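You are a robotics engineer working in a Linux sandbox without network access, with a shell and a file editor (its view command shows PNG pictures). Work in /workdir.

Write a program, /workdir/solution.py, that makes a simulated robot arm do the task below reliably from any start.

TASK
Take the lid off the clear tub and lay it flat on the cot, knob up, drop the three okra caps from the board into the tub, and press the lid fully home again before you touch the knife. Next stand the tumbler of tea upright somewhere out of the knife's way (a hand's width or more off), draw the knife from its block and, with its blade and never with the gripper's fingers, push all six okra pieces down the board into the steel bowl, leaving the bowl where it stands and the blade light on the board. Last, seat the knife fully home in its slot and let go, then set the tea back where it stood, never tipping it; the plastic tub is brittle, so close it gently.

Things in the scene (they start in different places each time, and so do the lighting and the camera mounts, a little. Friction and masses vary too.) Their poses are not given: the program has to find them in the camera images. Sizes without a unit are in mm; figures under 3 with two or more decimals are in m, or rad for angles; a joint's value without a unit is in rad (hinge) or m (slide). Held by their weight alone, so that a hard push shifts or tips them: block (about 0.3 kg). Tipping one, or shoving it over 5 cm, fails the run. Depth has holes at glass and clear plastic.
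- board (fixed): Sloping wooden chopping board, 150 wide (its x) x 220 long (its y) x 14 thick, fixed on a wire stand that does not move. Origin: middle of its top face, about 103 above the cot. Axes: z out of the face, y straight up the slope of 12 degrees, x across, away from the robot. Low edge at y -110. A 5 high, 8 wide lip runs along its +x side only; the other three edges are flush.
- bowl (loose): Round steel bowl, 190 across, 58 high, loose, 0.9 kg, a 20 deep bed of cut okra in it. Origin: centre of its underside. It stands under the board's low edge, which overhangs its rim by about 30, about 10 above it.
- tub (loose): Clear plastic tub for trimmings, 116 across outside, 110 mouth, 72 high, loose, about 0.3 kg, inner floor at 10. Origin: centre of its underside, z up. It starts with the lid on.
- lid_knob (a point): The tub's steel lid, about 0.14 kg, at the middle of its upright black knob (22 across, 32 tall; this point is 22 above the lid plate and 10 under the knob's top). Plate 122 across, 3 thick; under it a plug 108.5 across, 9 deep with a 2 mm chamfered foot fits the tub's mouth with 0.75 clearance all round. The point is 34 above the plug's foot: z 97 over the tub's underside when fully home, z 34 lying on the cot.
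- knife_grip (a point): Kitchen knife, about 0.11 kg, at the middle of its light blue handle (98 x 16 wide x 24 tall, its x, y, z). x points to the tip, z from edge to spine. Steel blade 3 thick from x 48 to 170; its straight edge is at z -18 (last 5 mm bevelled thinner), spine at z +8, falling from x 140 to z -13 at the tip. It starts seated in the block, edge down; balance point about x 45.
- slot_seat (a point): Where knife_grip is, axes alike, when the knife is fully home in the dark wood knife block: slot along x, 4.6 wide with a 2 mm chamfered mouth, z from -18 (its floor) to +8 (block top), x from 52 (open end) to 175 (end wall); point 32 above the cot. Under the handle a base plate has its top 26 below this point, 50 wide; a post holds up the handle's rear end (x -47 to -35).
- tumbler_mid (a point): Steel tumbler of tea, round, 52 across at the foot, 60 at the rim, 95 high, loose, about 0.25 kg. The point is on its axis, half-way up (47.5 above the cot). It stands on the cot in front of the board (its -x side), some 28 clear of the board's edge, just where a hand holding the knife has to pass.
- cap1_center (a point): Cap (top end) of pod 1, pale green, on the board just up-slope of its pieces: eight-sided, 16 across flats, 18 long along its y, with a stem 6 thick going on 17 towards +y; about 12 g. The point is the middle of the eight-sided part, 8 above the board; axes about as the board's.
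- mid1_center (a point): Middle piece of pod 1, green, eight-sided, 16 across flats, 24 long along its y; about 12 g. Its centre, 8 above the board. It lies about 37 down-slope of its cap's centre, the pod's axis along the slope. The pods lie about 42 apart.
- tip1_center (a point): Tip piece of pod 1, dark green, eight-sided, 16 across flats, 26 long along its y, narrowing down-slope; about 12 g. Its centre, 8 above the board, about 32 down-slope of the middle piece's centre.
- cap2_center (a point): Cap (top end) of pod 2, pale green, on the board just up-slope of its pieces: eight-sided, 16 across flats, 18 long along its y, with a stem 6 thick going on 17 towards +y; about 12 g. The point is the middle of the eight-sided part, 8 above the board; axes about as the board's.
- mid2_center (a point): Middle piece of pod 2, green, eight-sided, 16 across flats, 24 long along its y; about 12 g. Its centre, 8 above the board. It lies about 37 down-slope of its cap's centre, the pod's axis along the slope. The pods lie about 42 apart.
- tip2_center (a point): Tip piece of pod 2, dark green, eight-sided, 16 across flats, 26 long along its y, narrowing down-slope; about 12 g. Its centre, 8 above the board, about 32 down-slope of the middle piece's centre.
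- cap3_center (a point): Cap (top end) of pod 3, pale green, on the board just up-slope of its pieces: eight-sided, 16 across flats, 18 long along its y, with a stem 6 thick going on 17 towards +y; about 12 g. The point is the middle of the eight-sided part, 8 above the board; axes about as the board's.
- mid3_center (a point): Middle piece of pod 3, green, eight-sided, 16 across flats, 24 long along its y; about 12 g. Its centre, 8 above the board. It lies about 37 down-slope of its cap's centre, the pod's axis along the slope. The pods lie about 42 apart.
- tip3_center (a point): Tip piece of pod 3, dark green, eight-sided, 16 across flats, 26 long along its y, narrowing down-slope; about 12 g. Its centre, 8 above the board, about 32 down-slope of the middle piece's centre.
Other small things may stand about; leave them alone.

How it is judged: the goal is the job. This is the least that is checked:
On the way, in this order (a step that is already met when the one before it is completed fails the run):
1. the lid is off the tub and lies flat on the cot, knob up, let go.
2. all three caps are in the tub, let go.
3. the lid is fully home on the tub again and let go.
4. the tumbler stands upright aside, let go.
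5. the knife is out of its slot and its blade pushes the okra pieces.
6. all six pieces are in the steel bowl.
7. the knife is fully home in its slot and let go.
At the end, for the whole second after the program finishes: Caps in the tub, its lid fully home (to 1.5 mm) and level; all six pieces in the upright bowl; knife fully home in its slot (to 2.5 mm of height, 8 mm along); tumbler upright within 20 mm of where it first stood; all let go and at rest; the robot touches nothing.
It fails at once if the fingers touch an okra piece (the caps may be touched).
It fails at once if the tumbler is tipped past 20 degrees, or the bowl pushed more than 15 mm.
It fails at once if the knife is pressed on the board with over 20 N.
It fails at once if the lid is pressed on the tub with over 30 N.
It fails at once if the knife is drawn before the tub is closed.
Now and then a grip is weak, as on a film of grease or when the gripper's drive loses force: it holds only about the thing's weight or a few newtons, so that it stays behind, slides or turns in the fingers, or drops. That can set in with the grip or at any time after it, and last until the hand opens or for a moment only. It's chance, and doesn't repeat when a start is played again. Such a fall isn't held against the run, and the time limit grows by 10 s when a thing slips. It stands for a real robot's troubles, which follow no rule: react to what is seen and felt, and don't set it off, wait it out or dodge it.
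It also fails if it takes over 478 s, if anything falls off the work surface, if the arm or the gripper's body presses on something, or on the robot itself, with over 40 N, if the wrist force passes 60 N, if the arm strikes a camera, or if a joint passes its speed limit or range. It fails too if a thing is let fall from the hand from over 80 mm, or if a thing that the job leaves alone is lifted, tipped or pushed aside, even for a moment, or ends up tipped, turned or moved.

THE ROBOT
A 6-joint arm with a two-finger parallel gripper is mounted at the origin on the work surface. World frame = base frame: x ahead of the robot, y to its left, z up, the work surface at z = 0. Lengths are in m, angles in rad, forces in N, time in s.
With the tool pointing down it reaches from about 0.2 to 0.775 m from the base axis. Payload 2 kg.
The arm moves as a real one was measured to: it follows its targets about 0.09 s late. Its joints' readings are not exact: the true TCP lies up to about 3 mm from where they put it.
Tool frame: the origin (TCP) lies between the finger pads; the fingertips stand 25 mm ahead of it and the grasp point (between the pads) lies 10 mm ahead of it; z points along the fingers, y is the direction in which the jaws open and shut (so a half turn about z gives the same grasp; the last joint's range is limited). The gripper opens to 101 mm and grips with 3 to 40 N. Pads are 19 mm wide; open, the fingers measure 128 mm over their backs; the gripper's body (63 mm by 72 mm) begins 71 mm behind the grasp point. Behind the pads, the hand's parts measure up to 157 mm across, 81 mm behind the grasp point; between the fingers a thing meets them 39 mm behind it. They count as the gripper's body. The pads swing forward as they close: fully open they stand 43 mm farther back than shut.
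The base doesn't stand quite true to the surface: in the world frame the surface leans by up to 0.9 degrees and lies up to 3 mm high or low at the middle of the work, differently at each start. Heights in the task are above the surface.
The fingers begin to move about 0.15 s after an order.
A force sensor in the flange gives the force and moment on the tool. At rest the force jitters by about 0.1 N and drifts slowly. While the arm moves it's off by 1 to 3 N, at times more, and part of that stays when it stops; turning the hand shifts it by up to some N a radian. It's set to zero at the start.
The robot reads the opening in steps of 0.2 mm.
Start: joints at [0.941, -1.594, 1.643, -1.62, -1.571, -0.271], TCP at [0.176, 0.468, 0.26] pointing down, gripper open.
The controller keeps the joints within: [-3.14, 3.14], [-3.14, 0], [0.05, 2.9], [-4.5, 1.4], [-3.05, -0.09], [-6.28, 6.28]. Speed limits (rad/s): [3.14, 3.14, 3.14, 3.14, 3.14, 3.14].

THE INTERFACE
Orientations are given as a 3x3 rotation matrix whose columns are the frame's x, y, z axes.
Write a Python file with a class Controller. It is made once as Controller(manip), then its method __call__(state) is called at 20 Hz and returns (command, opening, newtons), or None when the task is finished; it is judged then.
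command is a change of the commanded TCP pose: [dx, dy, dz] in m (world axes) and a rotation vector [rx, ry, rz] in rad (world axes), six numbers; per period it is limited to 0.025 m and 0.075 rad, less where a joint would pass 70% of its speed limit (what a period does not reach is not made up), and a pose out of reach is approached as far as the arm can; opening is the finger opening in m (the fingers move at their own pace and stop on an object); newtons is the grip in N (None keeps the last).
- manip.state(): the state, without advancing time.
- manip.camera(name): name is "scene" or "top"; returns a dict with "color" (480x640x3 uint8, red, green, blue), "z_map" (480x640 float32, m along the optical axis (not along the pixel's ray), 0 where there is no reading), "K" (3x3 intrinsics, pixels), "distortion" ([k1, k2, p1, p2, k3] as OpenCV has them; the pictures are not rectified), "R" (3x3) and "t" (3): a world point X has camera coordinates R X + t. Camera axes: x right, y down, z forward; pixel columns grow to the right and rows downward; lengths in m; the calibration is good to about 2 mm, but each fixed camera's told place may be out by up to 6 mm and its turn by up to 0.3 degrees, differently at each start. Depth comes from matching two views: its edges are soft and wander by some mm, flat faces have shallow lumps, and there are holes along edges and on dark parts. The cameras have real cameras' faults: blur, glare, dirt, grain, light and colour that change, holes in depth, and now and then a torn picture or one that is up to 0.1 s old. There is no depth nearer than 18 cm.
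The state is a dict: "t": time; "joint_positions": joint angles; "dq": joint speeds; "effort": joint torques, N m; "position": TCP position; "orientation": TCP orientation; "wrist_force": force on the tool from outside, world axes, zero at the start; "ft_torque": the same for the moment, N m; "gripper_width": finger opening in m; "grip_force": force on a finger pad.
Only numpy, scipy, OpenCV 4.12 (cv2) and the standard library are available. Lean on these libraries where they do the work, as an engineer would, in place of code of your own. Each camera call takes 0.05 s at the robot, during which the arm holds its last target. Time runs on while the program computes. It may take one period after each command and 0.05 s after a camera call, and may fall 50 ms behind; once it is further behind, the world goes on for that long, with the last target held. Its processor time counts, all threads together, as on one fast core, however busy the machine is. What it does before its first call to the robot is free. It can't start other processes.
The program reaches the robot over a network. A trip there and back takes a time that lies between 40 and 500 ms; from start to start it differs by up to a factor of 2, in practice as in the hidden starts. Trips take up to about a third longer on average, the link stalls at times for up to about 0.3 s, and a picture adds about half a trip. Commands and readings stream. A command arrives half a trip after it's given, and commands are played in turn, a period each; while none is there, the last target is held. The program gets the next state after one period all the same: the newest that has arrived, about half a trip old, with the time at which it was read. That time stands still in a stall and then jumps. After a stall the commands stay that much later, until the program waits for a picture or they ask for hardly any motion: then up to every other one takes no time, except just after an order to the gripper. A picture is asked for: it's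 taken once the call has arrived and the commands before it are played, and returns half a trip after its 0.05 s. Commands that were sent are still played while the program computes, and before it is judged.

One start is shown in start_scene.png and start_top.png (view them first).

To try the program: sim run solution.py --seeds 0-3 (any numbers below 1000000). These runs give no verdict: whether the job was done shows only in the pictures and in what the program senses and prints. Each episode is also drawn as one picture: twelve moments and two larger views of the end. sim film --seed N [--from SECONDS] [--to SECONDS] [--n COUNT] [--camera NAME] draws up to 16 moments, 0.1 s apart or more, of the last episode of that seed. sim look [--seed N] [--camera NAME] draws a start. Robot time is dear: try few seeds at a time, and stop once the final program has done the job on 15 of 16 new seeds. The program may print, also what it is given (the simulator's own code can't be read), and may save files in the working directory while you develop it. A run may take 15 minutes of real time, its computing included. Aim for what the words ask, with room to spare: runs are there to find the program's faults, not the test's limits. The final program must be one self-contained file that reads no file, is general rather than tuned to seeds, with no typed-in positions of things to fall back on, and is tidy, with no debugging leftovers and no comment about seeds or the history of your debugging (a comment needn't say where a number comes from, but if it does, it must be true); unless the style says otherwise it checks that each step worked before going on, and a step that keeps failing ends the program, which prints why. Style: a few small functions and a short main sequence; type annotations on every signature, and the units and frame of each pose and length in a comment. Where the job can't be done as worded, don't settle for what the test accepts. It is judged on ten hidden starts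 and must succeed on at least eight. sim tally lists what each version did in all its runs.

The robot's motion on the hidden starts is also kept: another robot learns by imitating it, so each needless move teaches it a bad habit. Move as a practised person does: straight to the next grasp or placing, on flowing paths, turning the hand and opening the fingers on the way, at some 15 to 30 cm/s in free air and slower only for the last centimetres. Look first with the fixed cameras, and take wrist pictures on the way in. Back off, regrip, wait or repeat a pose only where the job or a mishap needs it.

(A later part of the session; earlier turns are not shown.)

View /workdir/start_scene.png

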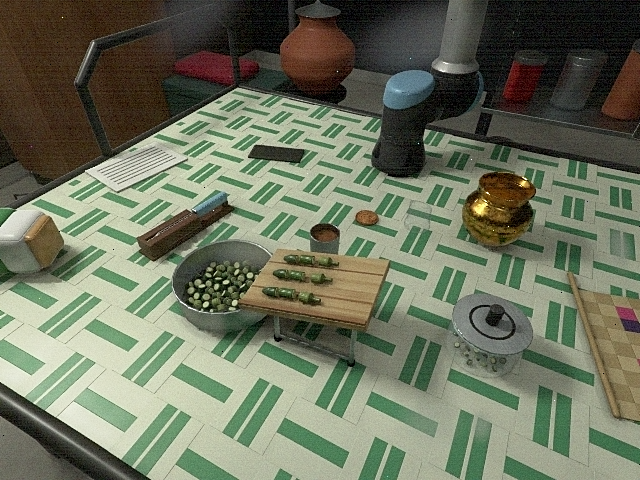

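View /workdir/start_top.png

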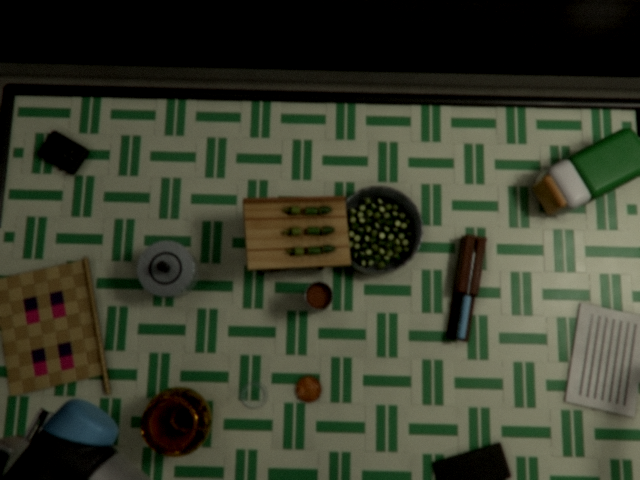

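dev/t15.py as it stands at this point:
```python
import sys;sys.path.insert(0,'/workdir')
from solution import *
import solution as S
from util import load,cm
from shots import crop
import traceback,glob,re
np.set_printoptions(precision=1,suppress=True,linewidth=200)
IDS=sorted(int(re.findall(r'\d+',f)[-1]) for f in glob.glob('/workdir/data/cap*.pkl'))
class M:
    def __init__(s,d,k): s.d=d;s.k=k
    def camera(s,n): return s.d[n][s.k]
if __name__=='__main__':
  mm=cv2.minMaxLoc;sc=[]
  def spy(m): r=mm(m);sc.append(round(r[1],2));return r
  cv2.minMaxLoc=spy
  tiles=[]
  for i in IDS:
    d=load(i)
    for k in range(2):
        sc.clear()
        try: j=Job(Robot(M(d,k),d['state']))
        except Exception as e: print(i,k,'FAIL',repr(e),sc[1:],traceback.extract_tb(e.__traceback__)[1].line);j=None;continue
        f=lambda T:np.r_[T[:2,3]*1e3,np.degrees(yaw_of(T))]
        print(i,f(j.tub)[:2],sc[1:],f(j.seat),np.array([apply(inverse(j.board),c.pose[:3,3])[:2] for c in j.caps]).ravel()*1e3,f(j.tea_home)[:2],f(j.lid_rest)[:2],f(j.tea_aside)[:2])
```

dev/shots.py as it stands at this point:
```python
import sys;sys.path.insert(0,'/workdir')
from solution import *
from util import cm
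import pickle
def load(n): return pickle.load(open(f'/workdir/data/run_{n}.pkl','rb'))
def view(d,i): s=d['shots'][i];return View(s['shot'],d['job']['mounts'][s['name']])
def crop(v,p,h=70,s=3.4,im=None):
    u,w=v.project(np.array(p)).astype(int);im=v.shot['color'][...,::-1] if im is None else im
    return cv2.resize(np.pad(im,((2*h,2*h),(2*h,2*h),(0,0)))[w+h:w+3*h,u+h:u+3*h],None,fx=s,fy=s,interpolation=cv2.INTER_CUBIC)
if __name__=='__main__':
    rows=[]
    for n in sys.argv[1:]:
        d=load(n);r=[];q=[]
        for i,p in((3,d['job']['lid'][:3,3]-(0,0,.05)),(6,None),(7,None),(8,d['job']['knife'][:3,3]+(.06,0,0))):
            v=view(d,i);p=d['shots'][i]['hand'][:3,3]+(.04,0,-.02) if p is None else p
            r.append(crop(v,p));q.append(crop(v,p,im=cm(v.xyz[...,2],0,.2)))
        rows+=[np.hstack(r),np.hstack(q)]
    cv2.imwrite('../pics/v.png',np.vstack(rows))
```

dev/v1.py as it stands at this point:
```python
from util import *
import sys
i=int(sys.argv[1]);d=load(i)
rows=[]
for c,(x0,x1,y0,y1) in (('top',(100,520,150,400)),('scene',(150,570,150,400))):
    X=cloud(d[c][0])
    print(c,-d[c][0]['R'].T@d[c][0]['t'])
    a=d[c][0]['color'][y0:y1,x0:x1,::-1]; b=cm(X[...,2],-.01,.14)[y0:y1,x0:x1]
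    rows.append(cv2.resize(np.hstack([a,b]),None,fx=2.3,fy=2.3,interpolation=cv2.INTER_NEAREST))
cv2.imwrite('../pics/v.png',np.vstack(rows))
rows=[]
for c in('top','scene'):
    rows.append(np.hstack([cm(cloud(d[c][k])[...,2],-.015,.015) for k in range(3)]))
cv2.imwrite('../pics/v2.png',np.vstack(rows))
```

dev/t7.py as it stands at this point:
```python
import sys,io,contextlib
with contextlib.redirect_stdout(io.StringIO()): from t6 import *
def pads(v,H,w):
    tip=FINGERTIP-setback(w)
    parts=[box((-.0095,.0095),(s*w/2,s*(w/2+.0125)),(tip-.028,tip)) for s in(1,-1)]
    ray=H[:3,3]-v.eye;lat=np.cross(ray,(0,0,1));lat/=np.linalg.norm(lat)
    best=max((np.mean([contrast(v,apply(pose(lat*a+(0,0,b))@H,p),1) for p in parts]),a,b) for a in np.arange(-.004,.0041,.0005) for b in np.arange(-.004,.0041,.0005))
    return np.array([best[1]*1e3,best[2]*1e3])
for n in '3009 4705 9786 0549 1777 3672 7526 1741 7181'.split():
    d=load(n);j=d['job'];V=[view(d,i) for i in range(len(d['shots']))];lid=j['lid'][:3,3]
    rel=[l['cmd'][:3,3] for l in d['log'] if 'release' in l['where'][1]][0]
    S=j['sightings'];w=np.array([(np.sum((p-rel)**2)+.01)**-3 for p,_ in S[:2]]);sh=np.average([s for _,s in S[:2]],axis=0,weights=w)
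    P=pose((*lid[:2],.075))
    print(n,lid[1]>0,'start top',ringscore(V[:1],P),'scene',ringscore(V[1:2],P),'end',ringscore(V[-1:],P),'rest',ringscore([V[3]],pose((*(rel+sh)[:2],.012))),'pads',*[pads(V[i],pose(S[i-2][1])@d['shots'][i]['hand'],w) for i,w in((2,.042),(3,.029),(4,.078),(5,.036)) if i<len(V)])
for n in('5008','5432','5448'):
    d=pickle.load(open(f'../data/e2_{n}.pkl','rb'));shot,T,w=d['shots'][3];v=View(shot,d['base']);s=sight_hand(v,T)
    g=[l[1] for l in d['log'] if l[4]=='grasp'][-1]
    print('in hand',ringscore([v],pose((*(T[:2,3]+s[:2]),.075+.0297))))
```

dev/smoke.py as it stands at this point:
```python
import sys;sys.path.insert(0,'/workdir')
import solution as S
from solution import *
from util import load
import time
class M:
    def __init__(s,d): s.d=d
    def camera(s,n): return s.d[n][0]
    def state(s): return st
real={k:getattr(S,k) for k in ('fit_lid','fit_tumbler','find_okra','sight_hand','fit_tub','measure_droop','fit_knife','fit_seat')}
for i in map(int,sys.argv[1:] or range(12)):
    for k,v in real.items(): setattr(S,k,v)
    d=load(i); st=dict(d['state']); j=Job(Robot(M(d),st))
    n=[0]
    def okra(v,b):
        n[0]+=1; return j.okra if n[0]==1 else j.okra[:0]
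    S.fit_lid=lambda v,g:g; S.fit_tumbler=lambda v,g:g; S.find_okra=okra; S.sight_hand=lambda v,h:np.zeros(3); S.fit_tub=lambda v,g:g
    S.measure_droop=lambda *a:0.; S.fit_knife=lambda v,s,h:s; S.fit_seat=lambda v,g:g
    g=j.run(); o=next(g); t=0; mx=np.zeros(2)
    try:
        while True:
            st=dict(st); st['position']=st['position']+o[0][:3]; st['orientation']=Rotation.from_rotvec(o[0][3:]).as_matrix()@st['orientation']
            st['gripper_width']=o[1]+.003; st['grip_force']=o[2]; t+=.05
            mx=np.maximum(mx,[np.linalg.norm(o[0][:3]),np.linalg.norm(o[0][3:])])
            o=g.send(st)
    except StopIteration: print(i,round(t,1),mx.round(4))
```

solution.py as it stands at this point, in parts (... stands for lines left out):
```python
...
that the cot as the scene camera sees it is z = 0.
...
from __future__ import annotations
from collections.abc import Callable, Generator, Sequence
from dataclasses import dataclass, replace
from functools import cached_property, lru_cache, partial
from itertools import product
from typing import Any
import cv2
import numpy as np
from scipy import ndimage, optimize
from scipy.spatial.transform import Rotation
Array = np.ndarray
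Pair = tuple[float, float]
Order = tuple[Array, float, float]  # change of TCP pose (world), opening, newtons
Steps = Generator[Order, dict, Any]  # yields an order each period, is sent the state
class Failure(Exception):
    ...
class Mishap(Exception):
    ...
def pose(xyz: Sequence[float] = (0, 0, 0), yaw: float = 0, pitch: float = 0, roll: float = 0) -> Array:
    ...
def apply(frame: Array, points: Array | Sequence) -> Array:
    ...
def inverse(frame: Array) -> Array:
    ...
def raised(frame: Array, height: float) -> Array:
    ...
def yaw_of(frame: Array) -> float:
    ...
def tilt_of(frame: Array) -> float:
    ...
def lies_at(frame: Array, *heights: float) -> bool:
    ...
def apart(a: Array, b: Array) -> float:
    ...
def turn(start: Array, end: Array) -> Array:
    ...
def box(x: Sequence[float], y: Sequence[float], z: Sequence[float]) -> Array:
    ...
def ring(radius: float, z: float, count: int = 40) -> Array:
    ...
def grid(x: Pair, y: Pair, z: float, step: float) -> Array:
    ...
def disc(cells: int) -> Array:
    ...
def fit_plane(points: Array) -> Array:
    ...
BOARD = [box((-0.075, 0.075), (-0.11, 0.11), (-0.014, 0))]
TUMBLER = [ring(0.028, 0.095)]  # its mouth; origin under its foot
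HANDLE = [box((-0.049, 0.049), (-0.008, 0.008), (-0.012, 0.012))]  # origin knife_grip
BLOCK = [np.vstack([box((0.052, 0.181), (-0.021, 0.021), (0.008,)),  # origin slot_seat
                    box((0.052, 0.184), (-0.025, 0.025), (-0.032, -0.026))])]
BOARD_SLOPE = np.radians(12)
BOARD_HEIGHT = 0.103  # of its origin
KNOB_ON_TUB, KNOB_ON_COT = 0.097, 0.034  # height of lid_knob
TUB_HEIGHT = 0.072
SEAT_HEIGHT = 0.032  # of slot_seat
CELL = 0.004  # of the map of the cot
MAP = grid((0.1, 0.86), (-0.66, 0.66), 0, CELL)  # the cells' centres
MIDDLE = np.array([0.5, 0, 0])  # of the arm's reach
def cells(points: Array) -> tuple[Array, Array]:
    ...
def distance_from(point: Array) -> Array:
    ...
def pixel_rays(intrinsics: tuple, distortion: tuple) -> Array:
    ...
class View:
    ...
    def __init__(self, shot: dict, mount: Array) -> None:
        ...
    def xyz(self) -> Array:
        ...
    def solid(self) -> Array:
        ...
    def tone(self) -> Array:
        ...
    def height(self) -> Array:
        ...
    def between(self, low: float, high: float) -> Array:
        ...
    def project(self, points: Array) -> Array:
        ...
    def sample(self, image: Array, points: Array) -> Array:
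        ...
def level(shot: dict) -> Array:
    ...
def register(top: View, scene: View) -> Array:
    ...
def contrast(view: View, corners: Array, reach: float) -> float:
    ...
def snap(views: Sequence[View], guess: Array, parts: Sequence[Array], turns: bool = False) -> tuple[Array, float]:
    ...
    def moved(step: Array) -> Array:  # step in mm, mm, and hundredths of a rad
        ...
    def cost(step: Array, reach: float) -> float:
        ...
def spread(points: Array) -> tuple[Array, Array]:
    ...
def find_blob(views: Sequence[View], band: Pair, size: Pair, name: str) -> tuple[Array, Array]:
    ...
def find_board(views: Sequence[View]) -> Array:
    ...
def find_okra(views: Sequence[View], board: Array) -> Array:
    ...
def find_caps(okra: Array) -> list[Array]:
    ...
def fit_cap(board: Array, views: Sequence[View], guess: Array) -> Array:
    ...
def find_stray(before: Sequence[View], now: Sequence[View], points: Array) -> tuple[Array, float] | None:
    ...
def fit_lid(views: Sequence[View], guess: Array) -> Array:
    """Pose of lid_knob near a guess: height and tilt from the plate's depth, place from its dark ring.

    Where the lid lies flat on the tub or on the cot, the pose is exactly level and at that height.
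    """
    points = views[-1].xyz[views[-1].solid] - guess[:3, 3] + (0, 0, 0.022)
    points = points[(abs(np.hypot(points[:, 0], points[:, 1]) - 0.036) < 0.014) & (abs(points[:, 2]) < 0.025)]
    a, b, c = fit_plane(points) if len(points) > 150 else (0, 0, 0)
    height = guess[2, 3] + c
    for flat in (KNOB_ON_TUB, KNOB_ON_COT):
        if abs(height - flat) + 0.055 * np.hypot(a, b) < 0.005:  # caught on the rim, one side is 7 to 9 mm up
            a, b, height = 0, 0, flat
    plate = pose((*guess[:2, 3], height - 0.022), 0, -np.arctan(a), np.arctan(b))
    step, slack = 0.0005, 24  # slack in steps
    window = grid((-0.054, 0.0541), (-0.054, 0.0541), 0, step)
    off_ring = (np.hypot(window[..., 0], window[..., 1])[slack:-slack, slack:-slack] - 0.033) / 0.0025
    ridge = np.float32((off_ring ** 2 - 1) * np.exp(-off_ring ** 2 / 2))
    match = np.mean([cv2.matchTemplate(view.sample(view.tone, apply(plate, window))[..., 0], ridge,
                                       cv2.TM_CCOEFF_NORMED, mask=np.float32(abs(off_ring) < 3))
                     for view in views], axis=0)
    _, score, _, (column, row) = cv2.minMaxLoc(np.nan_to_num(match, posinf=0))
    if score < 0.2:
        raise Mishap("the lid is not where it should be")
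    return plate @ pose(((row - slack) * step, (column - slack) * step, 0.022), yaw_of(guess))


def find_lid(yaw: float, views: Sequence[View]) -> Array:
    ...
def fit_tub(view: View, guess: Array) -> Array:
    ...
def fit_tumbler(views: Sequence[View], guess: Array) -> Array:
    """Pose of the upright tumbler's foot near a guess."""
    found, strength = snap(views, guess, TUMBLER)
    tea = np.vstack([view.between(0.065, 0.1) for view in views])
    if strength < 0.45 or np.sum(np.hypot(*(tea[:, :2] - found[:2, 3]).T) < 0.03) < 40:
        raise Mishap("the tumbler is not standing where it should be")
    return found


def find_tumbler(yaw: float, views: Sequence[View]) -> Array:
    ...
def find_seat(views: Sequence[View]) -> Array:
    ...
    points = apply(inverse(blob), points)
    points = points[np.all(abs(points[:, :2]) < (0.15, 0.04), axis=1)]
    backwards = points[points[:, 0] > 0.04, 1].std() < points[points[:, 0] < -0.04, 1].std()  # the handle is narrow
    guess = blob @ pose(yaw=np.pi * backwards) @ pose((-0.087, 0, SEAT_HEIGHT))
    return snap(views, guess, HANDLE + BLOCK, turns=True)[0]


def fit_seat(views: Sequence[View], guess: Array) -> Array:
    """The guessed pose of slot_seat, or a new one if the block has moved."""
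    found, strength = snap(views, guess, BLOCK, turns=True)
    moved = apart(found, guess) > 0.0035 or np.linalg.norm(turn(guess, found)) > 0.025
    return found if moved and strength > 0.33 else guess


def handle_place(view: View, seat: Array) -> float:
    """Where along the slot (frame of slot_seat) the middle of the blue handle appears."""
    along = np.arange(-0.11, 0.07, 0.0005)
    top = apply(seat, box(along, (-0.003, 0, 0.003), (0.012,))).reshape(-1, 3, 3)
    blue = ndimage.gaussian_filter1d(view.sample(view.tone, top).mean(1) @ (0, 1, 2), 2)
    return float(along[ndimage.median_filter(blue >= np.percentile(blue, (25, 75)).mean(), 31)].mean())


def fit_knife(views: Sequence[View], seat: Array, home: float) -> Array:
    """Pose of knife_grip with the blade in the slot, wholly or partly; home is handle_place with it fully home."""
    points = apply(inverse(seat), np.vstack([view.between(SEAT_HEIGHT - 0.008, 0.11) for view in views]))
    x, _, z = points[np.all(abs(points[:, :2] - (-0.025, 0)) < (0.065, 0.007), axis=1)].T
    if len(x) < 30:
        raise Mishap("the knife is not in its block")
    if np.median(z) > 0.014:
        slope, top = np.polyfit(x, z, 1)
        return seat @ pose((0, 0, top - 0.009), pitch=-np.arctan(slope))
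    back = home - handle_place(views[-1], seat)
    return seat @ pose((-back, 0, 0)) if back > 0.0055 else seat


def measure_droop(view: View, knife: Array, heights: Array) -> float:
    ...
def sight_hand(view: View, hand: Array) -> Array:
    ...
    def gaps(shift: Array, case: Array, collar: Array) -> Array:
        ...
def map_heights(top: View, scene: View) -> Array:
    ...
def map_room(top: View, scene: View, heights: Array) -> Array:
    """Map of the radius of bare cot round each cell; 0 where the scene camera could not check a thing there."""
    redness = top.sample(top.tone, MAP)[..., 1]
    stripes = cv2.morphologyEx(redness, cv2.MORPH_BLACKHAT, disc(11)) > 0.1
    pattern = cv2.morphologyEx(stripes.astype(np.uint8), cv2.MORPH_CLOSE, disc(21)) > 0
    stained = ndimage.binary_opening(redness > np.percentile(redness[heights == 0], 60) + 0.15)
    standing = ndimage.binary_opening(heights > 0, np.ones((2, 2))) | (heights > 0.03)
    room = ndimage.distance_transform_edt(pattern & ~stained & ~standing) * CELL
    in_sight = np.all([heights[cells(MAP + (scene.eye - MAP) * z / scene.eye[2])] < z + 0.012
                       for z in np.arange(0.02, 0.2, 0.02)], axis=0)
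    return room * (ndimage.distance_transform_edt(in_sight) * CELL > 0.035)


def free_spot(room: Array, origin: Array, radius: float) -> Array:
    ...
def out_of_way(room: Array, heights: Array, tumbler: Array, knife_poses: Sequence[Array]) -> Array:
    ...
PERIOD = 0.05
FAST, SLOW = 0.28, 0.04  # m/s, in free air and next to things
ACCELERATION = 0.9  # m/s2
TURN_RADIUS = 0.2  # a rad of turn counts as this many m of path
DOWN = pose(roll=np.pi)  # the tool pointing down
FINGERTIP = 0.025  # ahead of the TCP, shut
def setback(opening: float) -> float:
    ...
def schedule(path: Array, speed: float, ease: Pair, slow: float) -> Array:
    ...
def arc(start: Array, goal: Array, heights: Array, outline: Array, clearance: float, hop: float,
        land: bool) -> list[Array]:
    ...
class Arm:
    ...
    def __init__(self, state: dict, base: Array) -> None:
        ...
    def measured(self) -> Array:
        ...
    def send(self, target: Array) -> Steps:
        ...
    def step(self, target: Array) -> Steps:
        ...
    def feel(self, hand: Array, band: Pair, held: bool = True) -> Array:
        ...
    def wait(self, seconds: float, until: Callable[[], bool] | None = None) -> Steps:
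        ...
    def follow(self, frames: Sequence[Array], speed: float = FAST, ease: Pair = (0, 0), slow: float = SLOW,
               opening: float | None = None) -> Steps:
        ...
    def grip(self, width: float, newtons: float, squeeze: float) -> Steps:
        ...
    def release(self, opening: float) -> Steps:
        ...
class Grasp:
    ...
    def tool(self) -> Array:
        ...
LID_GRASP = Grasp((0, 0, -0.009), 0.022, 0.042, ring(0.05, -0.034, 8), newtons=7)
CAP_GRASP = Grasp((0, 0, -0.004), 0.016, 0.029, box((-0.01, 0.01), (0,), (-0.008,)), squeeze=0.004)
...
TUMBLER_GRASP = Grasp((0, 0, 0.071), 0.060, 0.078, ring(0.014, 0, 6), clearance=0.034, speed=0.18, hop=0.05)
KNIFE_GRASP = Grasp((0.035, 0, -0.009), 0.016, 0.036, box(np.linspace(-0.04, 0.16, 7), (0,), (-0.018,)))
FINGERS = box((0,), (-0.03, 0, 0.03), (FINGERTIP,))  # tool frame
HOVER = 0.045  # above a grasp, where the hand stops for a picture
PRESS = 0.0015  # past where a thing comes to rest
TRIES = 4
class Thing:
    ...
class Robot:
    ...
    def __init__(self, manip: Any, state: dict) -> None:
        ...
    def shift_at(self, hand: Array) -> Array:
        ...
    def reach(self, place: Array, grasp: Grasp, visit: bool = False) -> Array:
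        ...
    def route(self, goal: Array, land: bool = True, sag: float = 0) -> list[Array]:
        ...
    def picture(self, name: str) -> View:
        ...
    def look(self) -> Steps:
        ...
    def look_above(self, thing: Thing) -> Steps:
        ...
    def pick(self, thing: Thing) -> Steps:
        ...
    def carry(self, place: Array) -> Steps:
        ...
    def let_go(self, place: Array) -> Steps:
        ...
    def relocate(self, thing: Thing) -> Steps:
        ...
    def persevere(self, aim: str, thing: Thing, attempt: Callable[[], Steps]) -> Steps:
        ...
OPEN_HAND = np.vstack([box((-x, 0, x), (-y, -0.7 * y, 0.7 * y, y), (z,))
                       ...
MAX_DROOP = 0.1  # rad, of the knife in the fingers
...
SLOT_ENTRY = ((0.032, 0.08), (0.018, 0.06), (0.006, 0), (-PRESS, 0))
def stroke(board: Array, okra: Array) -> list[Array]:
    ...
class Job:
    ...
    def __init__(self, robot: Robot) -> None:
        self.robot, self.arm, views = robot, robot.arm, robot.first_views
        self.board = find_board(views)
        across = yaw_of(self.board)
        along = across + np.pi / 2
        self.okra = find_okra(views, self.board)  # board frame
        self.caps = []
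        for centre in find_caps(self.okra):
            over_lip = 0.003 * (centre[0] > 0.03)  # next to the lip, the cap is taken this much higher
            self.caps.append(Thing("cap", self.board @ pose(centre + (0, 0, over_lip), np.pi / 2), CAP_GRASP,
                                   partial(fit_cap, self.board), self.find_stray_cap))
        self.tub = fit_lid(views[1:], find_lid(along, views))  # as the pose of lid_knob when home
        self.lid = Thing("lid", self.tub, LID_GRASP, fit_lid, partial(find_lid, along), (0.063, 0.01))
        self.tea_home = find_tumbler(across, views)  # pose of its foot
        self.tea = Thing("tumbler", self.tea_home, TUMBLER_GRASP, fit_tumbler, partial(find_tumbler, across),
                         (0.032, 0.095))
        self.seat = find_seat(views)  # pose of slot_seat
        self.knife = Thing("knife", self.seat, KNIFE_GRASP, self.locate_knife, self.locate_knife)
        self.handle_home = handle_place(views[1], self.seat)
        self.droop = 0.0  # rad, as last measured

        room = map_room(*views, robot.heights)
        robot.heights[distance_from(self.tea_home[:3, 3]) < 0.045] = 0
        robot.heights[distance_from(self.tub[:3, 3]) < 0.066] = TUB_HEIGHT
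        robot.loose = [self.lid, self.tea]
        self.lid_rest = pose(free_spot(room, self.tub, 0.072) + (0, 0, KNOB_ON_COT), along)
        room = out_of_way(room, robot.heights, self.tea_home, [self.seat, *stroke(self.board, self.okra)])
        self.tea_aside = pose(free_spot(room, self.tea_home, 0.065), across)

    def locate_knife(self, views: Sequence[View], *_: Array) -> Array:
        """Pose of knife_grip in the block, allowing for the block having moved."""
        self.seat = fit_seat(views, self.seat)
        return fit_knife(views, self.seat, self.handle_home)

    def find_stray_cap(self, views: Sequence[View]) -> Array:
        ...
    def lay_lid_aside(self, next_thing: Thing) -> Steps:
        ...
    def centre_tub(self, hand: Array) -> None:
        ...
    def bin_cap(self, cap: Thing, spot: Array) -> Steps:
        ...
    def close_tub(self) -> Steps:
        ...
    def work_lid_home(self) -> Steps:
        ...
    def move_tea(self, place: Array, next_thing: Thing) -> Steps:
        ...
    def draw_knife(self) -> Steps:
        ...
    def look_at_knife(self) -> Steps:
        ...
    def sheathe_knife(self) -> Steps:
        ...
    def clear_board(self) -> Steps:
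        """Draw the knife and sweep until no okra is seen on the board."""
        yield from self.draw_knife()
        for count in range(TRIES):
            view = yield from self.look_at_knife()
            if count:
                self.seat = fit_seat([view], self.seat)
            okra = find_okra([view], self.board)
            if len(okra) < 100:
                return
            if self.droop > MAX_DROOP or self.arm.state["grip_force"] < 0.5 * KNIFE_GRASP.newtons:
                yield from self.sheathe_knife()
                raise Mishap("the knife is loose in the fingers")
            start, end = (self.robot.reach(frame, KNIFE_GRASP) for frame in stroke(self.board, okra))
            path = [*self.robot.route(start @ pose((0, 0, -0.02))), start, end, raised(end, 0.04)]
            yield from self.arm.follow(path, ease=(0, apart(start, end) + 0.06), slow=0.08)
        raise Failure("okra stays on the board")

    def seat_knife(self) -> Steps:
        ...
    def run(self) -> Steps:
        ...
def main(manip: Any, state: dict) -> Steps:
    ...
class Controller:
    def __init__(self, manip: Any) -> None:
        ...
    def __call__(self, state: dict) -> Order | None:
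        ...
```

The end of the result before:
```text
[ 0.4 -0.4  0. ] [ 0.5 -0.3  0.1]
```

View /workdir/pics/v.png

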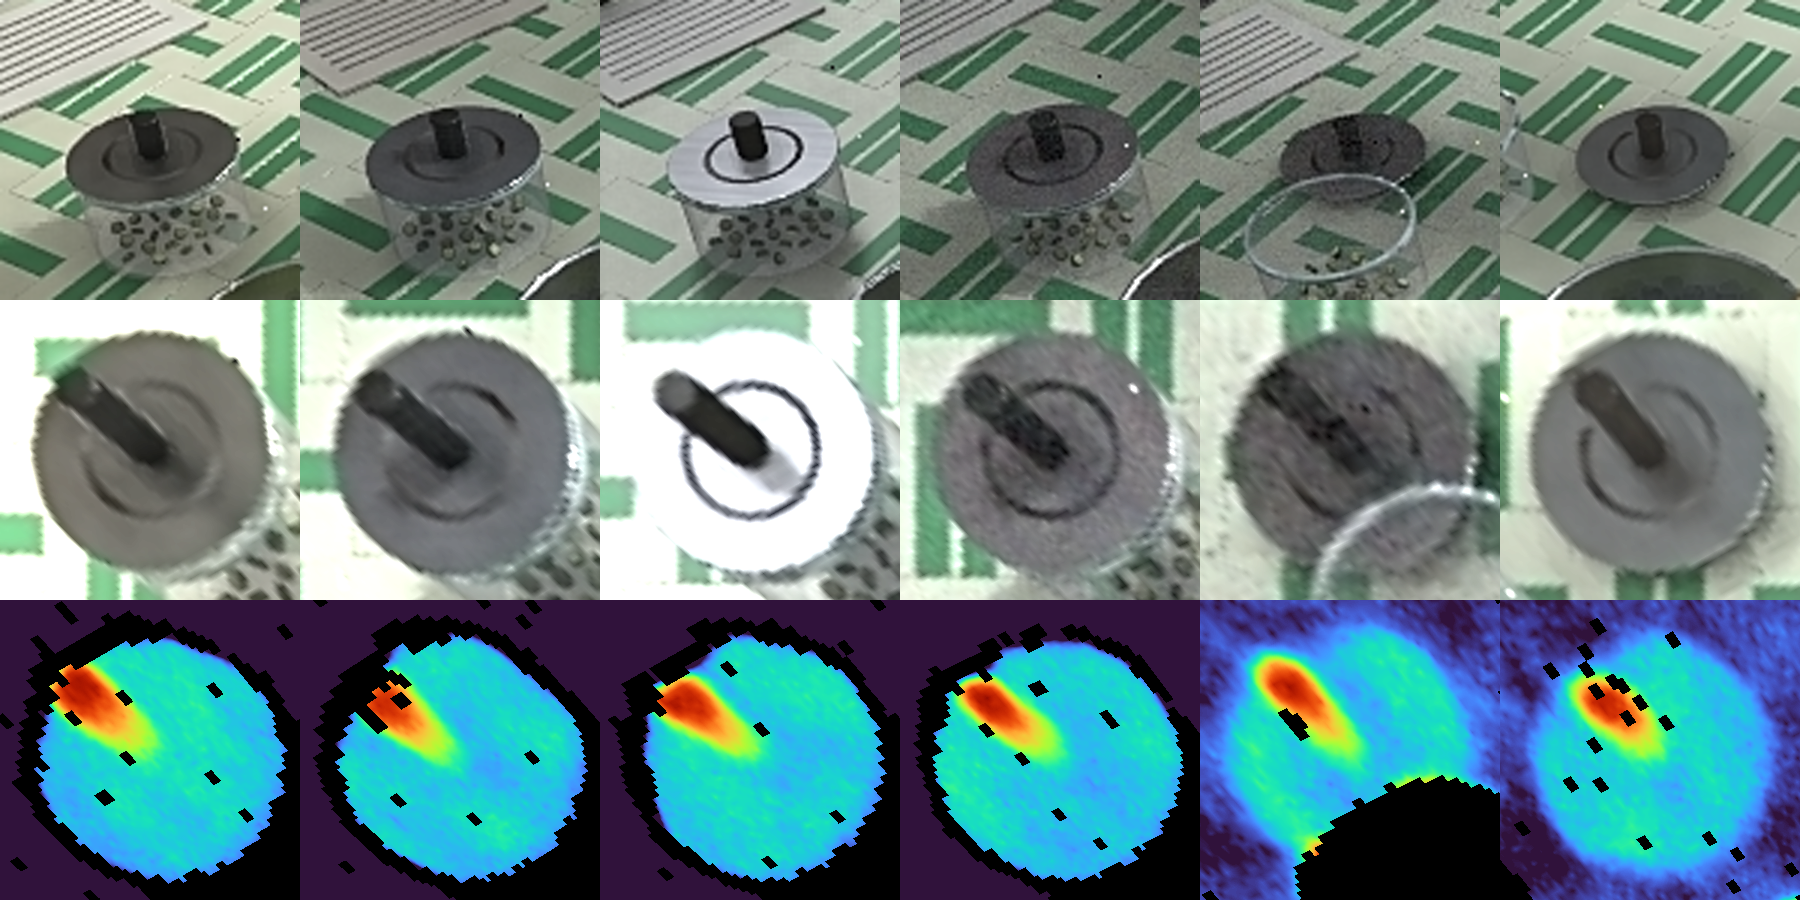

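```bash
cd /workdir/dev; cat > t17.py <<'EOF'
from t15 import *
import shots,pickle
step,slack=.0005,24
window = grid((-0.054, 0.0541), (-0.054, 0.0541), 0, step)
off_ring = (np.hypot(window[..., 0], window[..., 1])[slack:-slack, slack:-slack] - 0.033) / 0.0025
ridge = np.float32((off_ring ** 2 - 1) * np.exp(-off_ring ** 2 / 2))
def old(I): return I
def bh(k,c):
    def f(I): return -np.tanh(cv2.morphologyEx(I,cv2.MORPH_BLACKHAT,disc(k))/c)
    return f
def med(k,c):
    def f(I):
        u=np.uint8(np.clip((I-2.4)*80,0,255));return np.tanh((I-2.4-cv2.medianBlur(u,k).astype(np.float32)/80)/c)
    return f
V={'old':old,'bh17':bh(17,.1),'bh21':bh(21,.1),'bh21b':bh(21,.25),'med':med(25,.05),'med2':med(25,.12),'med3':med(31,.08)}
def sc(v,p):
    I=v.sample(v.tone,p-(0,0,.022)+window)[...,0].copy();o=[]
    for f in V.values():
        m=cv2.matchTemplate(np.float32(f(I)),ridge,cv2.TM_CCOEFF_NORMED,mask=np.float32(abs(off_ring)<3));_,s,_,(c,r)=cv2.minMaxLoc(np.nan_to_num(m,posinf=0));o.append((s,(r-slack)*.5,(c-slack)*.5))
    return o
pos,neg=[],[];rng=np.random.default_rng(0)
for i in IDS:
    d=load(i);R=Robot(M(d,0),d['state']);g=find_lid(0,R.first_views)[:3,3];v=R.first_views[1];pos.append(sc(v,g))
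    for k in range(3):
        a=rng.uniform(0,6.3);neg.append(sc(v,g+np.r_[np.cos(a),np.sin(a),0]*rng.uniform(.022,.08)))
        neg.append(sc(v,np.r_[rng.uniform(.35,.6),rng.uniform(-.4,.4),.034]))
for n,i,k in (('7967',3,'lid_rest'),('4705',4,'lid_rest'),('3009',3,'lid_rest')):
    d=shots.load(n);pos.append(sc(shots.view(d,i),d['job'][k][:3,3]));neg.append(sc(shots.view(d,i),d['job']['tub'][:3,3]))
pos,neg=np.array(pos),np.array(neg);np.set_printoptions(precision=2)
for k,n in enumerate(V): print(n,np.sort(pos[:,k,0])[:5],np.sort(neg[:,k,0])[-5:],'maxdiff',abs(pos[:,k,1:]-pos[:,0,1:]).max(0),(pos[:,k,1:]-pos[:,0,1:]).mean(0),pos[-3,k])
EOF
python3 t17.py
```

```text
old [0.13 0.19 0.26 0.3  0.39] [0.15 0.15 0.17 0.18 0.21] maxdiff [0. 0.] [0. 0.] [ 0.13 -3.   -3.  ]
bh17 [0.43 0.5  0.51 0.52 0.56] [0.24 0.24 0.25 0.25 0.3 ] maxdiff [3. 3.] [0.11 0.07] [0.43 0.   0.  ]
bh21 [0.38 0.45 0.46 0.47 0.49] [0.22 0.23 0.23 0.24 0.29] maxdiff [3. 3.] [0.11 0.14] [0.38 0.   0.  ]
bh21b [0.42 0.47 0.47 0.5  0.53] [0.22 0.23 0.23 0.24 0.25] maxdiff [3. 3.] [0.11 0.05] [0.42 0.   0.  ]
med [0.3  0.38 0.46 0.47 0.5 ] [0.24 0.24 0.26 0.28 0.28] maxdiff [1.5 1.5] [0.19 0.12] [ 0.3 -1.5 -1.5]
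med2 [0.32 0.4  0.48 0.52 0.54] [0.25 0.25 0.25 0.26 0.26] maxdiff [1.5 1.5] [0.14 0.09] [ 0.32 -1.5  -1.5 ]
med3 [0.28 0.37 0.44 0.45 0.48] [0.23 0.24 0.25 0.28 0.28] maxdiff [1.5 1.5] [0.2  0.12] [ 0.28 -1.5  -1.5 ]
```

```bash
cd /workdir; python3 - <<'EOF'
s=open('solution.py').read()
def rep(a,b):
    global s
    assert s.count(a)==1,(s.count(a),a); s=s.replace(a,b)
rep('''    ridge = np.float32((off_ring ** 2 - 1) * np.exp(-off_ring ** 2 / 2))
    match = np.mean([cv2.matchTemplate(view.sample(view.tone, apply(plate, window))[..., 0], ridge,
                                       cv2.TM_CCOEFF_NORMED, mask=np.float32(abs(off_ring) < 3))
                     for view in views], axis=0)
''','''    ridge = np.float32((1 - off_ring ** 2) * np.exp(-off_ring ** 2 / 2))
    lines = [cv2.morphologyEx(view.sample(view.tone, apply(plate, window))[..., 0], cv2.MORPH_BLACKHAT, disc(17))
             for view in views]  # thin dark lines only
    match = np.mean([cv2.matchTemplate(np.tanh(image / 0.2), ridge, cv2.TM_CCOEFF_NORMED,
                                       mask=np.float32(abs(off_ring) < 3)) for image in lines], axis=0)
''')
rep("if score < 0.2:","if score < 0.3:")
rep("* CELL > 0.035)","* CELL > 0.05)")
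open('solution.py','w').write(s)
EOF
cd dev; cat > t18.py <<'EOF'
from t15 import *
mm=cv2.minMaxLoc;sc=[]
def spy(m): r=mm(m);sc.append(round(r[1],2));return r
cv2.minMaxLoc=spy
def T(f,*a):
    try: return f(*a)
    except Mishap as e: return None
tiles=[]
for i in IDS:
    d=load(i);sc.clear();j=Job(Robot(M(d,0),d['state']));R=j.robot;v=View(d['scene'][1],R.mounts['scene']);tp=View(d['top'][1],R.mounts['top'])
    lid=fit_lid([v],j.tub);P=v.xyz[v.solid]-j.tub[:3,3]+(0,0,.022);P=P[(abs(np.hypot(P[:,0],P[:,1])-.036)<.014)&(abs(P[:,2])<.025)];a,b,c=fit_plane(P)
    f,st=snap([v],j.tea_home,TUMBLER);tea=v.between(.065,.1);n=np.sum(np.hypot(*(tea[:,:2]-f[:2,3]).T)<.03)
    fs,ss=snap([v],j.seat,BLOCK,True);k=T(fit_knife,[v],j.seat,j.handle_home)
    pts=apply(inverse(j.seat),v.between(SEAT_HEIGHT-.008,.11));z=pts[np.all(abs(pts[:,:2]-(-.025,0))<(.065,.007),axis=1),2]
    ok=find_okra([v],j.board);s0=stroke(j.board,ok[ok[:,1]<min(apply(inverse(j.board),c.pose[:3,3])[1] for c in j.caps)-.016])[0];s0=(inverse(j.board)@s0)[:2,3]
    print(i,'lid',sc[-1],len(P),'flat %.1f'%((abs(c)+.055*np.hypot(a,b))*1e3),'| tea %.2f %d %.1f'%(st,n,apart(f,j.tea_home)*1e3),'| seat %.1f %.3f %.2f'%(apart(fs,j.seat)*1e3,np.linalg.norm(turn(fs,j.seat)),ss),'knife',k is j.seat,len(z),'%.1f'%(np.median(z)*1e3),'| okra',len(ok),len(j.okra),s0*1e3,[T(fit_cap,j.board,[v],c.pose) is not None for c in j.caps].count(True),'| rest %d aside %d'%(apart(j.lid_rest,j.tub)*1e3,apart(j.tea_aside,j.tea_home)*1e3))
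    im=v.shot['color'][...,::-1].copy();im=np.clip(im*(120/im.mean()),0,255).astype(np.uint8)
    for P,c in((apply(j.lid_rest,ring(.061,-.034)),(0,0,255)),(apply(j.tea_aside,ring(.03,0)),(255,0,0))): cv2.polylines(im,[v.project(P).astype(np.int32)],True,c,2)
    tiles.append(cv2.resize(im[100:400,40:],None,fx=.55,fy=.55,interpolation=cv2.INTER_AREA))
cv2.imwrite('../pics/v.png',np.vstack([np.hstack(tiles[i:i+6]) for i in range(1,37,6)]))
EOF
python3 t18.py
```

View /workdir/pics/v.png

```text
0 lid 0.75 1750 flat 1.7 | tea 0.71 623 0.3 | seat 2.1 0.007 0.68 knife True 135 6.0 | okra 4543 3696 [-114.   -1.] 3 | rest 143 aside 191
1 lid 0.76 1736 flat 0.7 | tea 0.64 603 1.5 | seat 1.6 0.008 0.63 knife True 65 7.7 | okra 4381 3649 [-115.    7.] 3 | rest 150 aside 190
2 lid 0.75 1979 flat 0.9 | tea 0.71 504 0.9 | seat 1.3 0.004 0.66 knife True 42 7.2 | okra 5055 3971 [-115.    4.] 3 | rest 152 aside 167
3 lid 0.62 713 flat 2.5 | tea 0.68 554 0.4 | seat 0.4 0.000 0.48 knife True 231 8.8 | okra 4635 3811 [-115.   -1.] 3 | rest 152 aside 205
4 lid 0.69 793 flat 2.7 | tea 0.72 595 0.4 | seat 0.4 0.002 0.60 knife True 224 10.0 | okra 4752 3805 [-113.    7.] 3 | rest 150 aside 213
5 lid 0.66 696 flat 1.2 | tea 0.69 593 0.3 | seat 0.8 0.005 0.65 knife True 193 9.6 | okra 4600 4393 [-113.    8.] 3 | rest 150 aside 204
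6 lid 0.73 782 flat 2.0 | tea 0.68 715 0.7 | seat 1.1 0.005 0.68 knife True 225 10.5 | okra 4946 4284 [-114.    7.] 3 | rest 155 aside 216
7 lid 0.67 721 flat 2.1 | tea 0.64 542 0.6 | seat 0.7 0.006 0.50 knife True 202 9.9 | okra 4310 3865 [-115.   -3.] 3 | rest 149 aside 212
8 lid 0.78 1756 flat 1.0 | tea 0.67 533 0.1 | seat 0.6 0.002 0.61 knife True 111 7.1 | okra 3638 2651 [-118.   -4.] 3 | rest 155 aside 181
9 lid 0.77 1693 flat 0.9 | tea 0.72 602 0.5 | seat 1.5 0.006 0.70 knife True 88 5.7 | okra 4271 3753 [-115.    6.] 3 | rest 154 aside 185
10 lid 0.75 784 flat 2.5 | tea 0.73 480 0.3 | seat 0.7 0.006 0.54 knife True 217 9.7 | okra 3687 3477 [-115.   -2.] 3 | rest 150 aside 237
11 lid 0.51 721 flat 1.6 | tea 0.74 581 0.4 | seat 0.6 0.001 0.55 knife True 192 10.6 | okra 4842 4104 [-114.    5.] 3 | rest 151 aside 222
1216 lid 0.72 712 flat 2.1 | tea 0.59 495 0.7 | seat 0.6 0.004 0.54 knife True 201 10.2 | okra 4649 3308 [-114.   -3.] 3 | rest 175 aside 176
1525 lid 0.72 781 flat 2.8 | tea 0.73 574 0.4 | seat 1.9 0.011 0.58 knife True 175 9.5 | okra 5639 3630 [-118.    7.] 3 | rest 149 aside 185
2021 lid 0.75 1768 flat 0.6 | tea 0.67 472 0.1 | seat 0.3 0.004 0.73 knife True 158 6.5 | okra 4256 4050 [-116.   -4.] 3 | rest 152 aside 204
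2085 lid 0.74 735 flat 1.3 | tea 0.78 490 0.2 | seat 0.4 0.001 0.58 knife True 221 9.9 | okra 4366 3761 [-117.   -3.] 3 | rest 167 aside 194
2265 lid 0.74 689 flat 1.0 | tea 0.71 553 0.1 | seat 1.0 0.008 0.52 knife True 162 8.2 | okra 4973 4012 [-116.   10.] 3 | rest 153 aside 216
2424 lid 0.58 666 flat 1.7 | tea 0.74 542 1.0 | seat 0.7 0.003 0.62 knife True 207 10.8 | okra 5387 3887 [-117.   -2.] 3 | rest 150 aside 200
2462 lid 0.7 645 flat 2.0 | tea 0.68 552 0.9 | seat 0.5 0.003 0.59 knife True 202 12.0 | okra 5542 4131 [-114.    4.] 3 | rest 149 aside 184
2506 lid 0.77 1818 flat 2.3 | tea 0.64 526 0.9 | seat 2.1 0.008 0.53 knife True 72 6.2 | okra 4280 2801 [-114.   -3.] 3 | rest 152 aside 183
3277 lid 0.75 1616 flat 1.1 | tea 0.73 602 1.2 | seat 3.1 0.009 0.59 knife True 103 8.2 | okra 4116 3142 [-115.   -3.] 3 | rest 152 aside 184
3348 lid 0.72 720 flat 2.3 | tea 0.71 663 0.3 | seat 0.7 0.005 0.51 knife True 181 9.9 | okra 4639 3382 [-115.    0.] 3 | rest 150 aside 219
3535 lid 0.53 728 flat 2.6 | tea 0.76 647 0.2 | seat 0.8 0.004 0.70 knife True 238 9.3 | okra 4860 3506 [-114.    6.] 3 | rest 149 aside 194
3599 lid 0.78 1904 flat 0.8 | tea 0.69 667 0.4 | seat 0.9 0.003 0.60 knife True 121 6.2 | okra 4838 4228 [-115.    7.] 3 | rest 161 aside 201
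4327 lid 0.76 1798 flat 1.9 | tea 0.52 542 0.8 | seat 1.7 0.005 0.46 knife True 122 5.5 | okra 5766 4303 [-113.    8.] 3 | rest 151 aside 193
4485 lid 0.76 1656 flat 1.1 | tea 0.69 517 0.5 | seat 1.6 0.004 0.65 knife True 44 10.5 | okra 4870 3677 [-117.    5.] 3 | rest 161 aside 200
4901 lid 0.75 690 flat 3.2 | tea 0.70 604 0.2 | seat 0.4 0.004 0.52 knife True 179 9.4 | okra 4593 2896 [-116.   -4.] 3 | rest 149 aside 232
5317 lid 0.7 681 flat 2.1 | tea 0.69 570 0.5 | seat 0.6 0.003 0.66 knife True 194 8.4 | okra 5225 3623 [-117.   -1.] 3 | rest 150 aside 203
5346 lid 0.79 1847 flat 0.6 | tea 0.50 651 0.3 | seat 0.4 0.003 0.56 knife True 123 7.7 | okra 5216 3431 [-114.   -2.] 3 | rest 152 aside 189
5773 lid 0.77 1688 flat 0.6 | tea 0.64 536 0.5 | seat 0.9 0.002 0.51 knife True 104 5.9 | okra 3448 2734 [-116.   -4.] 3 | rest 153 aside 194
5947 lid 0.74 751 flat 1.2 | tea 0.55 538 1.0 | seat 0.7 0.000 0.52 knife True 190 9.6 | okra 4566 3090 [-117.   -4.] 3 | rest 149 aside 186
6733 lid 0.68 764 flat 2.8 | tea 0.62 640 1.5 | seat 0.9 0.004 0.45 knife True 217 10.5 | okra 5332 3533 [-114.    4.] 3 | rest 151 aside 214
7026 lid 0.75 1631 flat 2.1 | tea 0.72 568 0.2 | seat 2.6 0.017 0.66 knife True 141 5.9 | okra 5127 3927 [-113.    4.] 3 | rest 152 aside 194
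7940 lid 0.49 671 flat 1.6 | tea 0.73 482 0.2 | seat 0.5 0.003 0.61 knife True 221 8.4 | okra 4506 3802 [-113.   -3.] 3 | rest 155 aside 191
8285 lid 0.71 714 flat 2.5 | tea 0.68 564 0.4 | seat 0.4 0.004 0.64 knife True 211 8.9 | okra 5344 4223 [-115.   -1.] 3 | rest 151 aside 181
9046 lid 0.64 671 flat 1.0 | tea 0.67 492 1.3 | seat 1.1 0.008 0.65 knife True 212 9.3 | okra 5531 4517 [-112.    8.] 3 | rest 152 aside 231
9369 lid 0.73 697 flat 2.5 | tea 0.71 555 0.3 | seat 0.6 0.006 0.63 knife True 196 9.3 | okra 4361 3466 [-113.   -3.] 3 | rest 171 aside 193
```

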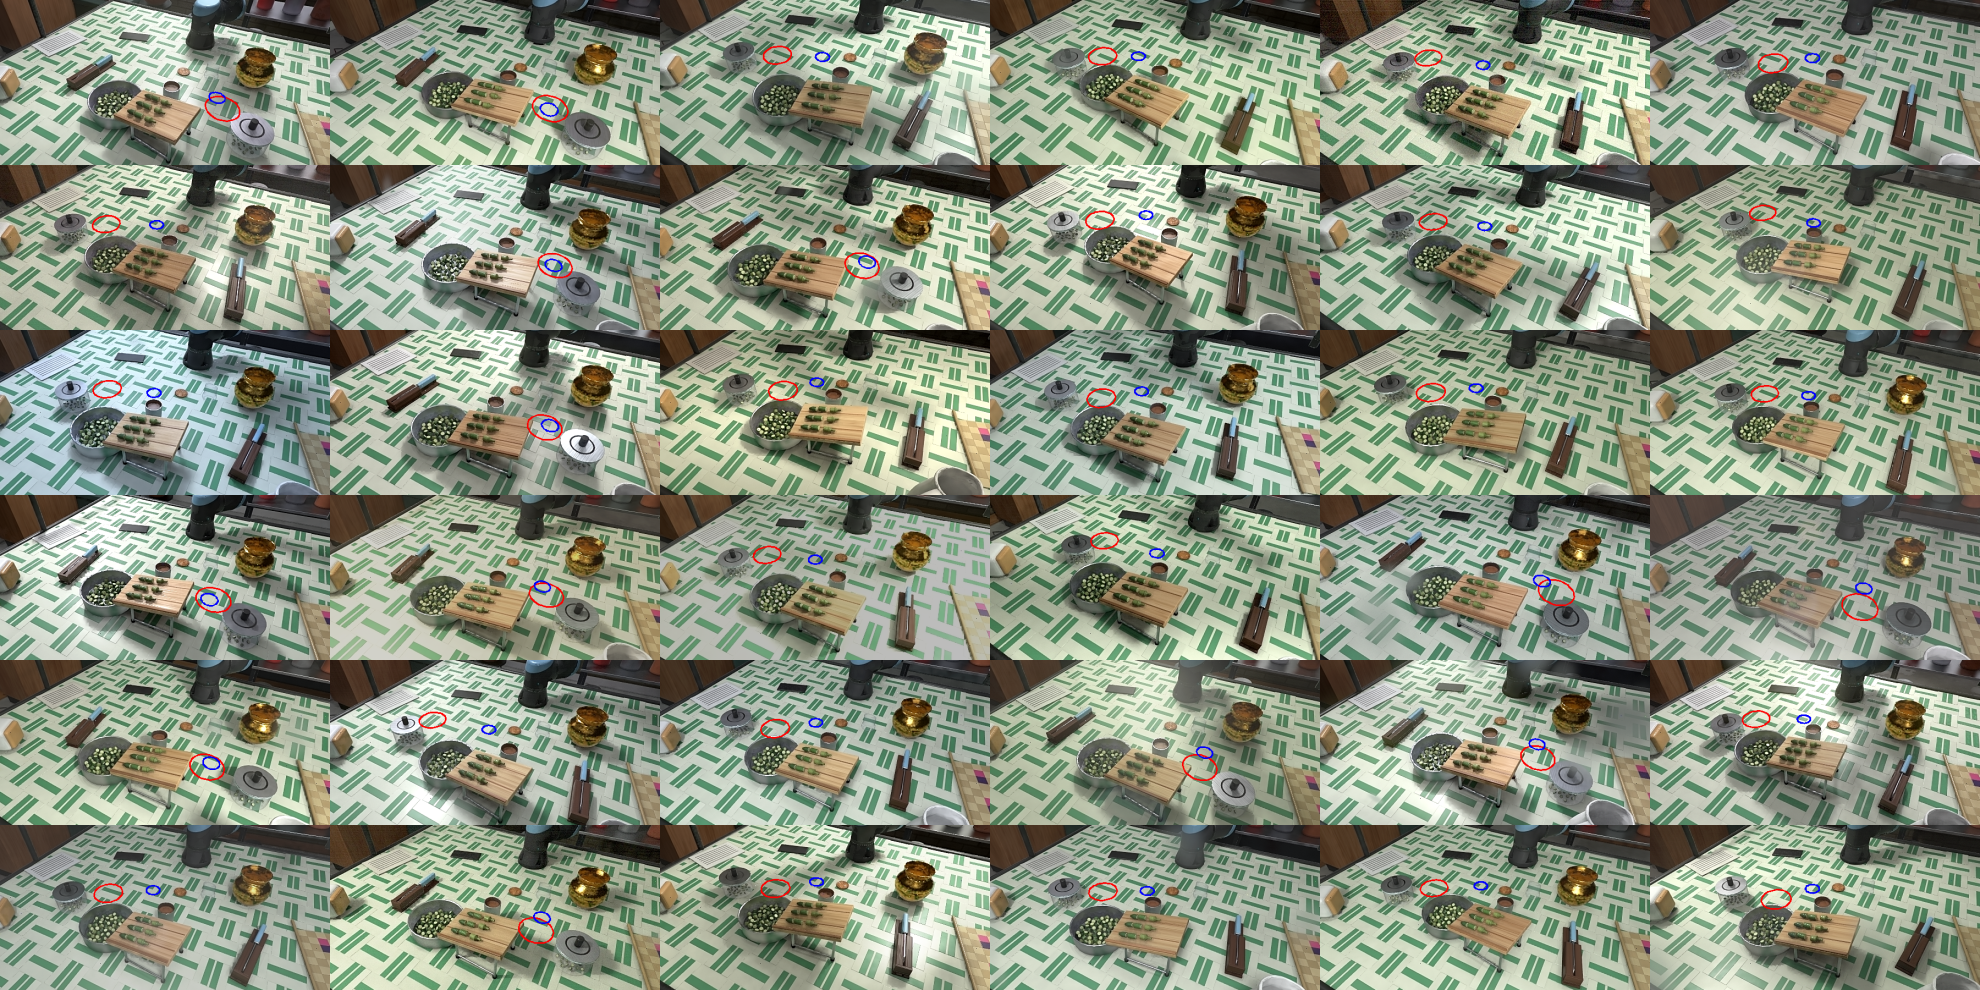

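```bash
cd /workdir; python3 - <<'EOF'
s=open('solution.py').read()
def rep(a,b):
    global s
    assert s.count(a)==1,(s.count(a),a); s=s.replace(a,b)
rep('''    for flat in (KNOB_ON_TUB, KNOB_ON_COT):
        if abs(height - flat) + 0.055 * np.hypot(a, b) < 0.005:  # caught on the rim, one side is 7 to 9 mm up
''','''    for flat, tolerance in ((KNOB_ON_TUB, 0.005), (KNOB_ON_COT, 0.008)):  # caught on the rim, it is 7 to 9 mm up
        if abs(height - flat) + 0.055 * np.hypot(a, b) < tolerance:
''')
rep("if strength < 0.45 or np.sum(np.hypot(*(tea[:, :2] - found[:2, 3]).T) < 0.03) < 40:","if strength < 0.35 or np.sum(np.hypot(*(tea[:, :2] - found[:2, 3]).T) < 0.03) < 80:")
a=s.index("def fit_seat(");b=s.index("def handle_place(")
s=s[:a]+'''def fit_seat(view: View, guess: Array, bias: Array) -> Array:
    """The guessed pose of slot_seat, or a new one if the block has moved; bias is this camera's (block frame)."""
    found, strength = snap([view], guess @ bias, BLOCK, turns=True)
    found = found @ inverse(bias)
    moved = apart(found, guess) > 0.004 or np.linalg.norm(turn(guess, found)) > 0.03
    return found if moved and strength > 0.33 else guess


'''+s[b:]
rep("self.seat = fit_seat(views, self.seat)","self.seat = fit_seat(views[-1], self.seat, self.block_bias)")
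rep("self.seat = fit_seat([view], self.seat)","self.seat = fit_seat(view, self.seat, self.block_bias)")
rep('''        self.handle_home =''','''        self.block_bias = inverse(self.seat) @ snap(views[1:], self.seat, BLOCK, turns=True)[0]
        self.handle_home =''')
rep("if len(x) < 30:","if len(x) < 12:")
rep("if np.median(z) > 0.014:","if np.median(z) > 0.015:")
open('solution.py','w').write(s)
EOF
cd dev; sed -i 's/S.fit_seat=lambda v,g:g/S.fit_seat=lambda v,g,b:g/' smoke.py; python3 smoke.py 0 7940; cat > t19.py <<'EOF'
from t15 import *
import shots
np.set_printoptions(precision=1)
def stat(v,j):
    f,ss=snap([v],j.seat@j.block_bias,BLOCK,True);f=f@inverse(j.block_bias)
    pts=apply(inverse(j.seat),v.between(SEAT_HEIGHT-.008,.11));z=pts[np.all(abs(pts[:,:2]-(-.025,0))<(.065,.007),axis=1),2]
    return '%.1f/%.3f/n%d'%(apart(f,j.seat)*1e3,np.linalg.norm(turn(f,j.seat)),len(z))
o=[];mx=[]
for i in IDS:
    d=load(i);j=Job(Robot(M(d,0),d['state']));v=View(d['scene'][1],j.robot.mounts['scene']);o.append(stat(v,j))
    mx.append(find_okra([v],j.board)[:,1].max()-max(apply(inverse(j.board),c.pose[:3,3])[1] for c in j.caps))
print(*o);print(np.array(mx)*1e3)
for n in '3009 4705 9786 0549 1777 3672 7526 1741'.split():
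    d=shots.load(n)
    class MM:
        def camera(s,nm): return d['shots'][0 if nm=='top' else 1]['shot']
    j=Job(Robot(MM(),d['log'][0]['state']));V=[shots.view(d,i) for i,s in enumerate(d['shots']) if s['name']=='scene'][-5:]
    print(n,*[stat(v,j) for v in V])
    for v in V[-4:-1]:
        try: g=find_tumbler(0,[v]) if 0 else None
        except Mishap: pass
        g=d['job'].get('tea_aside')
        if g is not None: f,st=snap([v],g,TUMBLER);tea=v.between(.065,.1);print('   tea',round(st,2),np.sum(np.hypot(*(tea[:,:2]-f[:2,3]).T)<.03),round(apart(f,g)*1e3,1))
EOF
python3 t19.py
```

```text
Done: every step was checked.
0 51.3 [0.014  0.0501]
Done: every step was checked.
7940 54.7 [0.014  0.0446]
0.1/0.001/n135 0.3/0.002/n65 0.4/0.003/n42 0.1/0.000/n231 0.0/0.000/n224 0.0/0.001/n193 0.1/0.000/n225 0.1/0.001/n202 0.1/0.000/n111 0.6/0.004/n88 0.0/0.000/n217 0.1/0.000/n192 0.1/0.001/n201 0.3/0.002/n175 0.4/0.004/n158 0.4/0.002/n221 0.3/0.001/n162 0.3/0.002/n207 0.1/0.000/n202 0.2/0.001/n72 0.2/0.001/n103 0.1/0.001/n181 0.0/0.000/n238 0.2/0.002/n121 1.3/0.011/n122 0.2/0.000/n44 0.2/0.001/n179 0.4/0.002/n194 0.2/0.001/n123 0.2/0.001/n104 0.3/0.001/n190 0.2/0.002/n217 0.6/0.004/n141 0.4/0.003/n221 0.1/0.000/n211 0.0/0.001/n212 0.4/0.003/n196
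[14.3 14.9 14.5 14.8 15.7 12.1 14.2 12.  12.9 13.6 11.7 13.9 16.1 21.7 12.  13.4 14.8 16.6 15.1 19.9 13.5 15.1 15.5 14.2 18.2 15.6 14.4 17.3 21.2 10.2 14.9 18.7 15.9 14.3 17.7 14.3 15.1]
3009 0.5/0.004/n0 0.4/0.003/n0 0.3/0.002/n0 0.4/0.003/n0 0.2/0.001/n0
   tea 0.71 604 0.4
   tea 0.69 596 0.4
   tea 0.7 560 0.4
4705 0.9/0.005/n193 1.2/0.007/n189 1.1/0.007/n0 1.0/0.007/n204 1.1/0.006/n194
   tea 0.75 418 1.9
   tea 0.77 434 1.6
   tea 0.65 414 2.5
9786 0.1/0.001/n235 0.3/0.001/n0 0.3/0.001/n0 0.4/0.002/n243 0.3/0.002/n231
0549 0.4/0.004/n29 1.2/0.008/n0 1.2/0.009/n0 1.7/0.011/n106 1.8/0.011/n113
1777 0.1/0.002/n103 1.1/0.004/n0 1.1/0.005/n0 0.2/0.001/n124 0.2/0.002/n75
3672 0.2/0.001/n204 0.7/0.002/n0 0.8/0.004/n0 0.3/0.001/n223 0.1/0.001/n217
7526 0.4/0.001/n186 0.6/0.001/n0 0.7/0.000/n0 0.3/0.002/n206 0.3/0.000/n208
1741 0.7/0.005/n95 0.7/0.005/n0 0.5/0.000/n0 0.1/0.001/n122 0.2/0.002/n115
```

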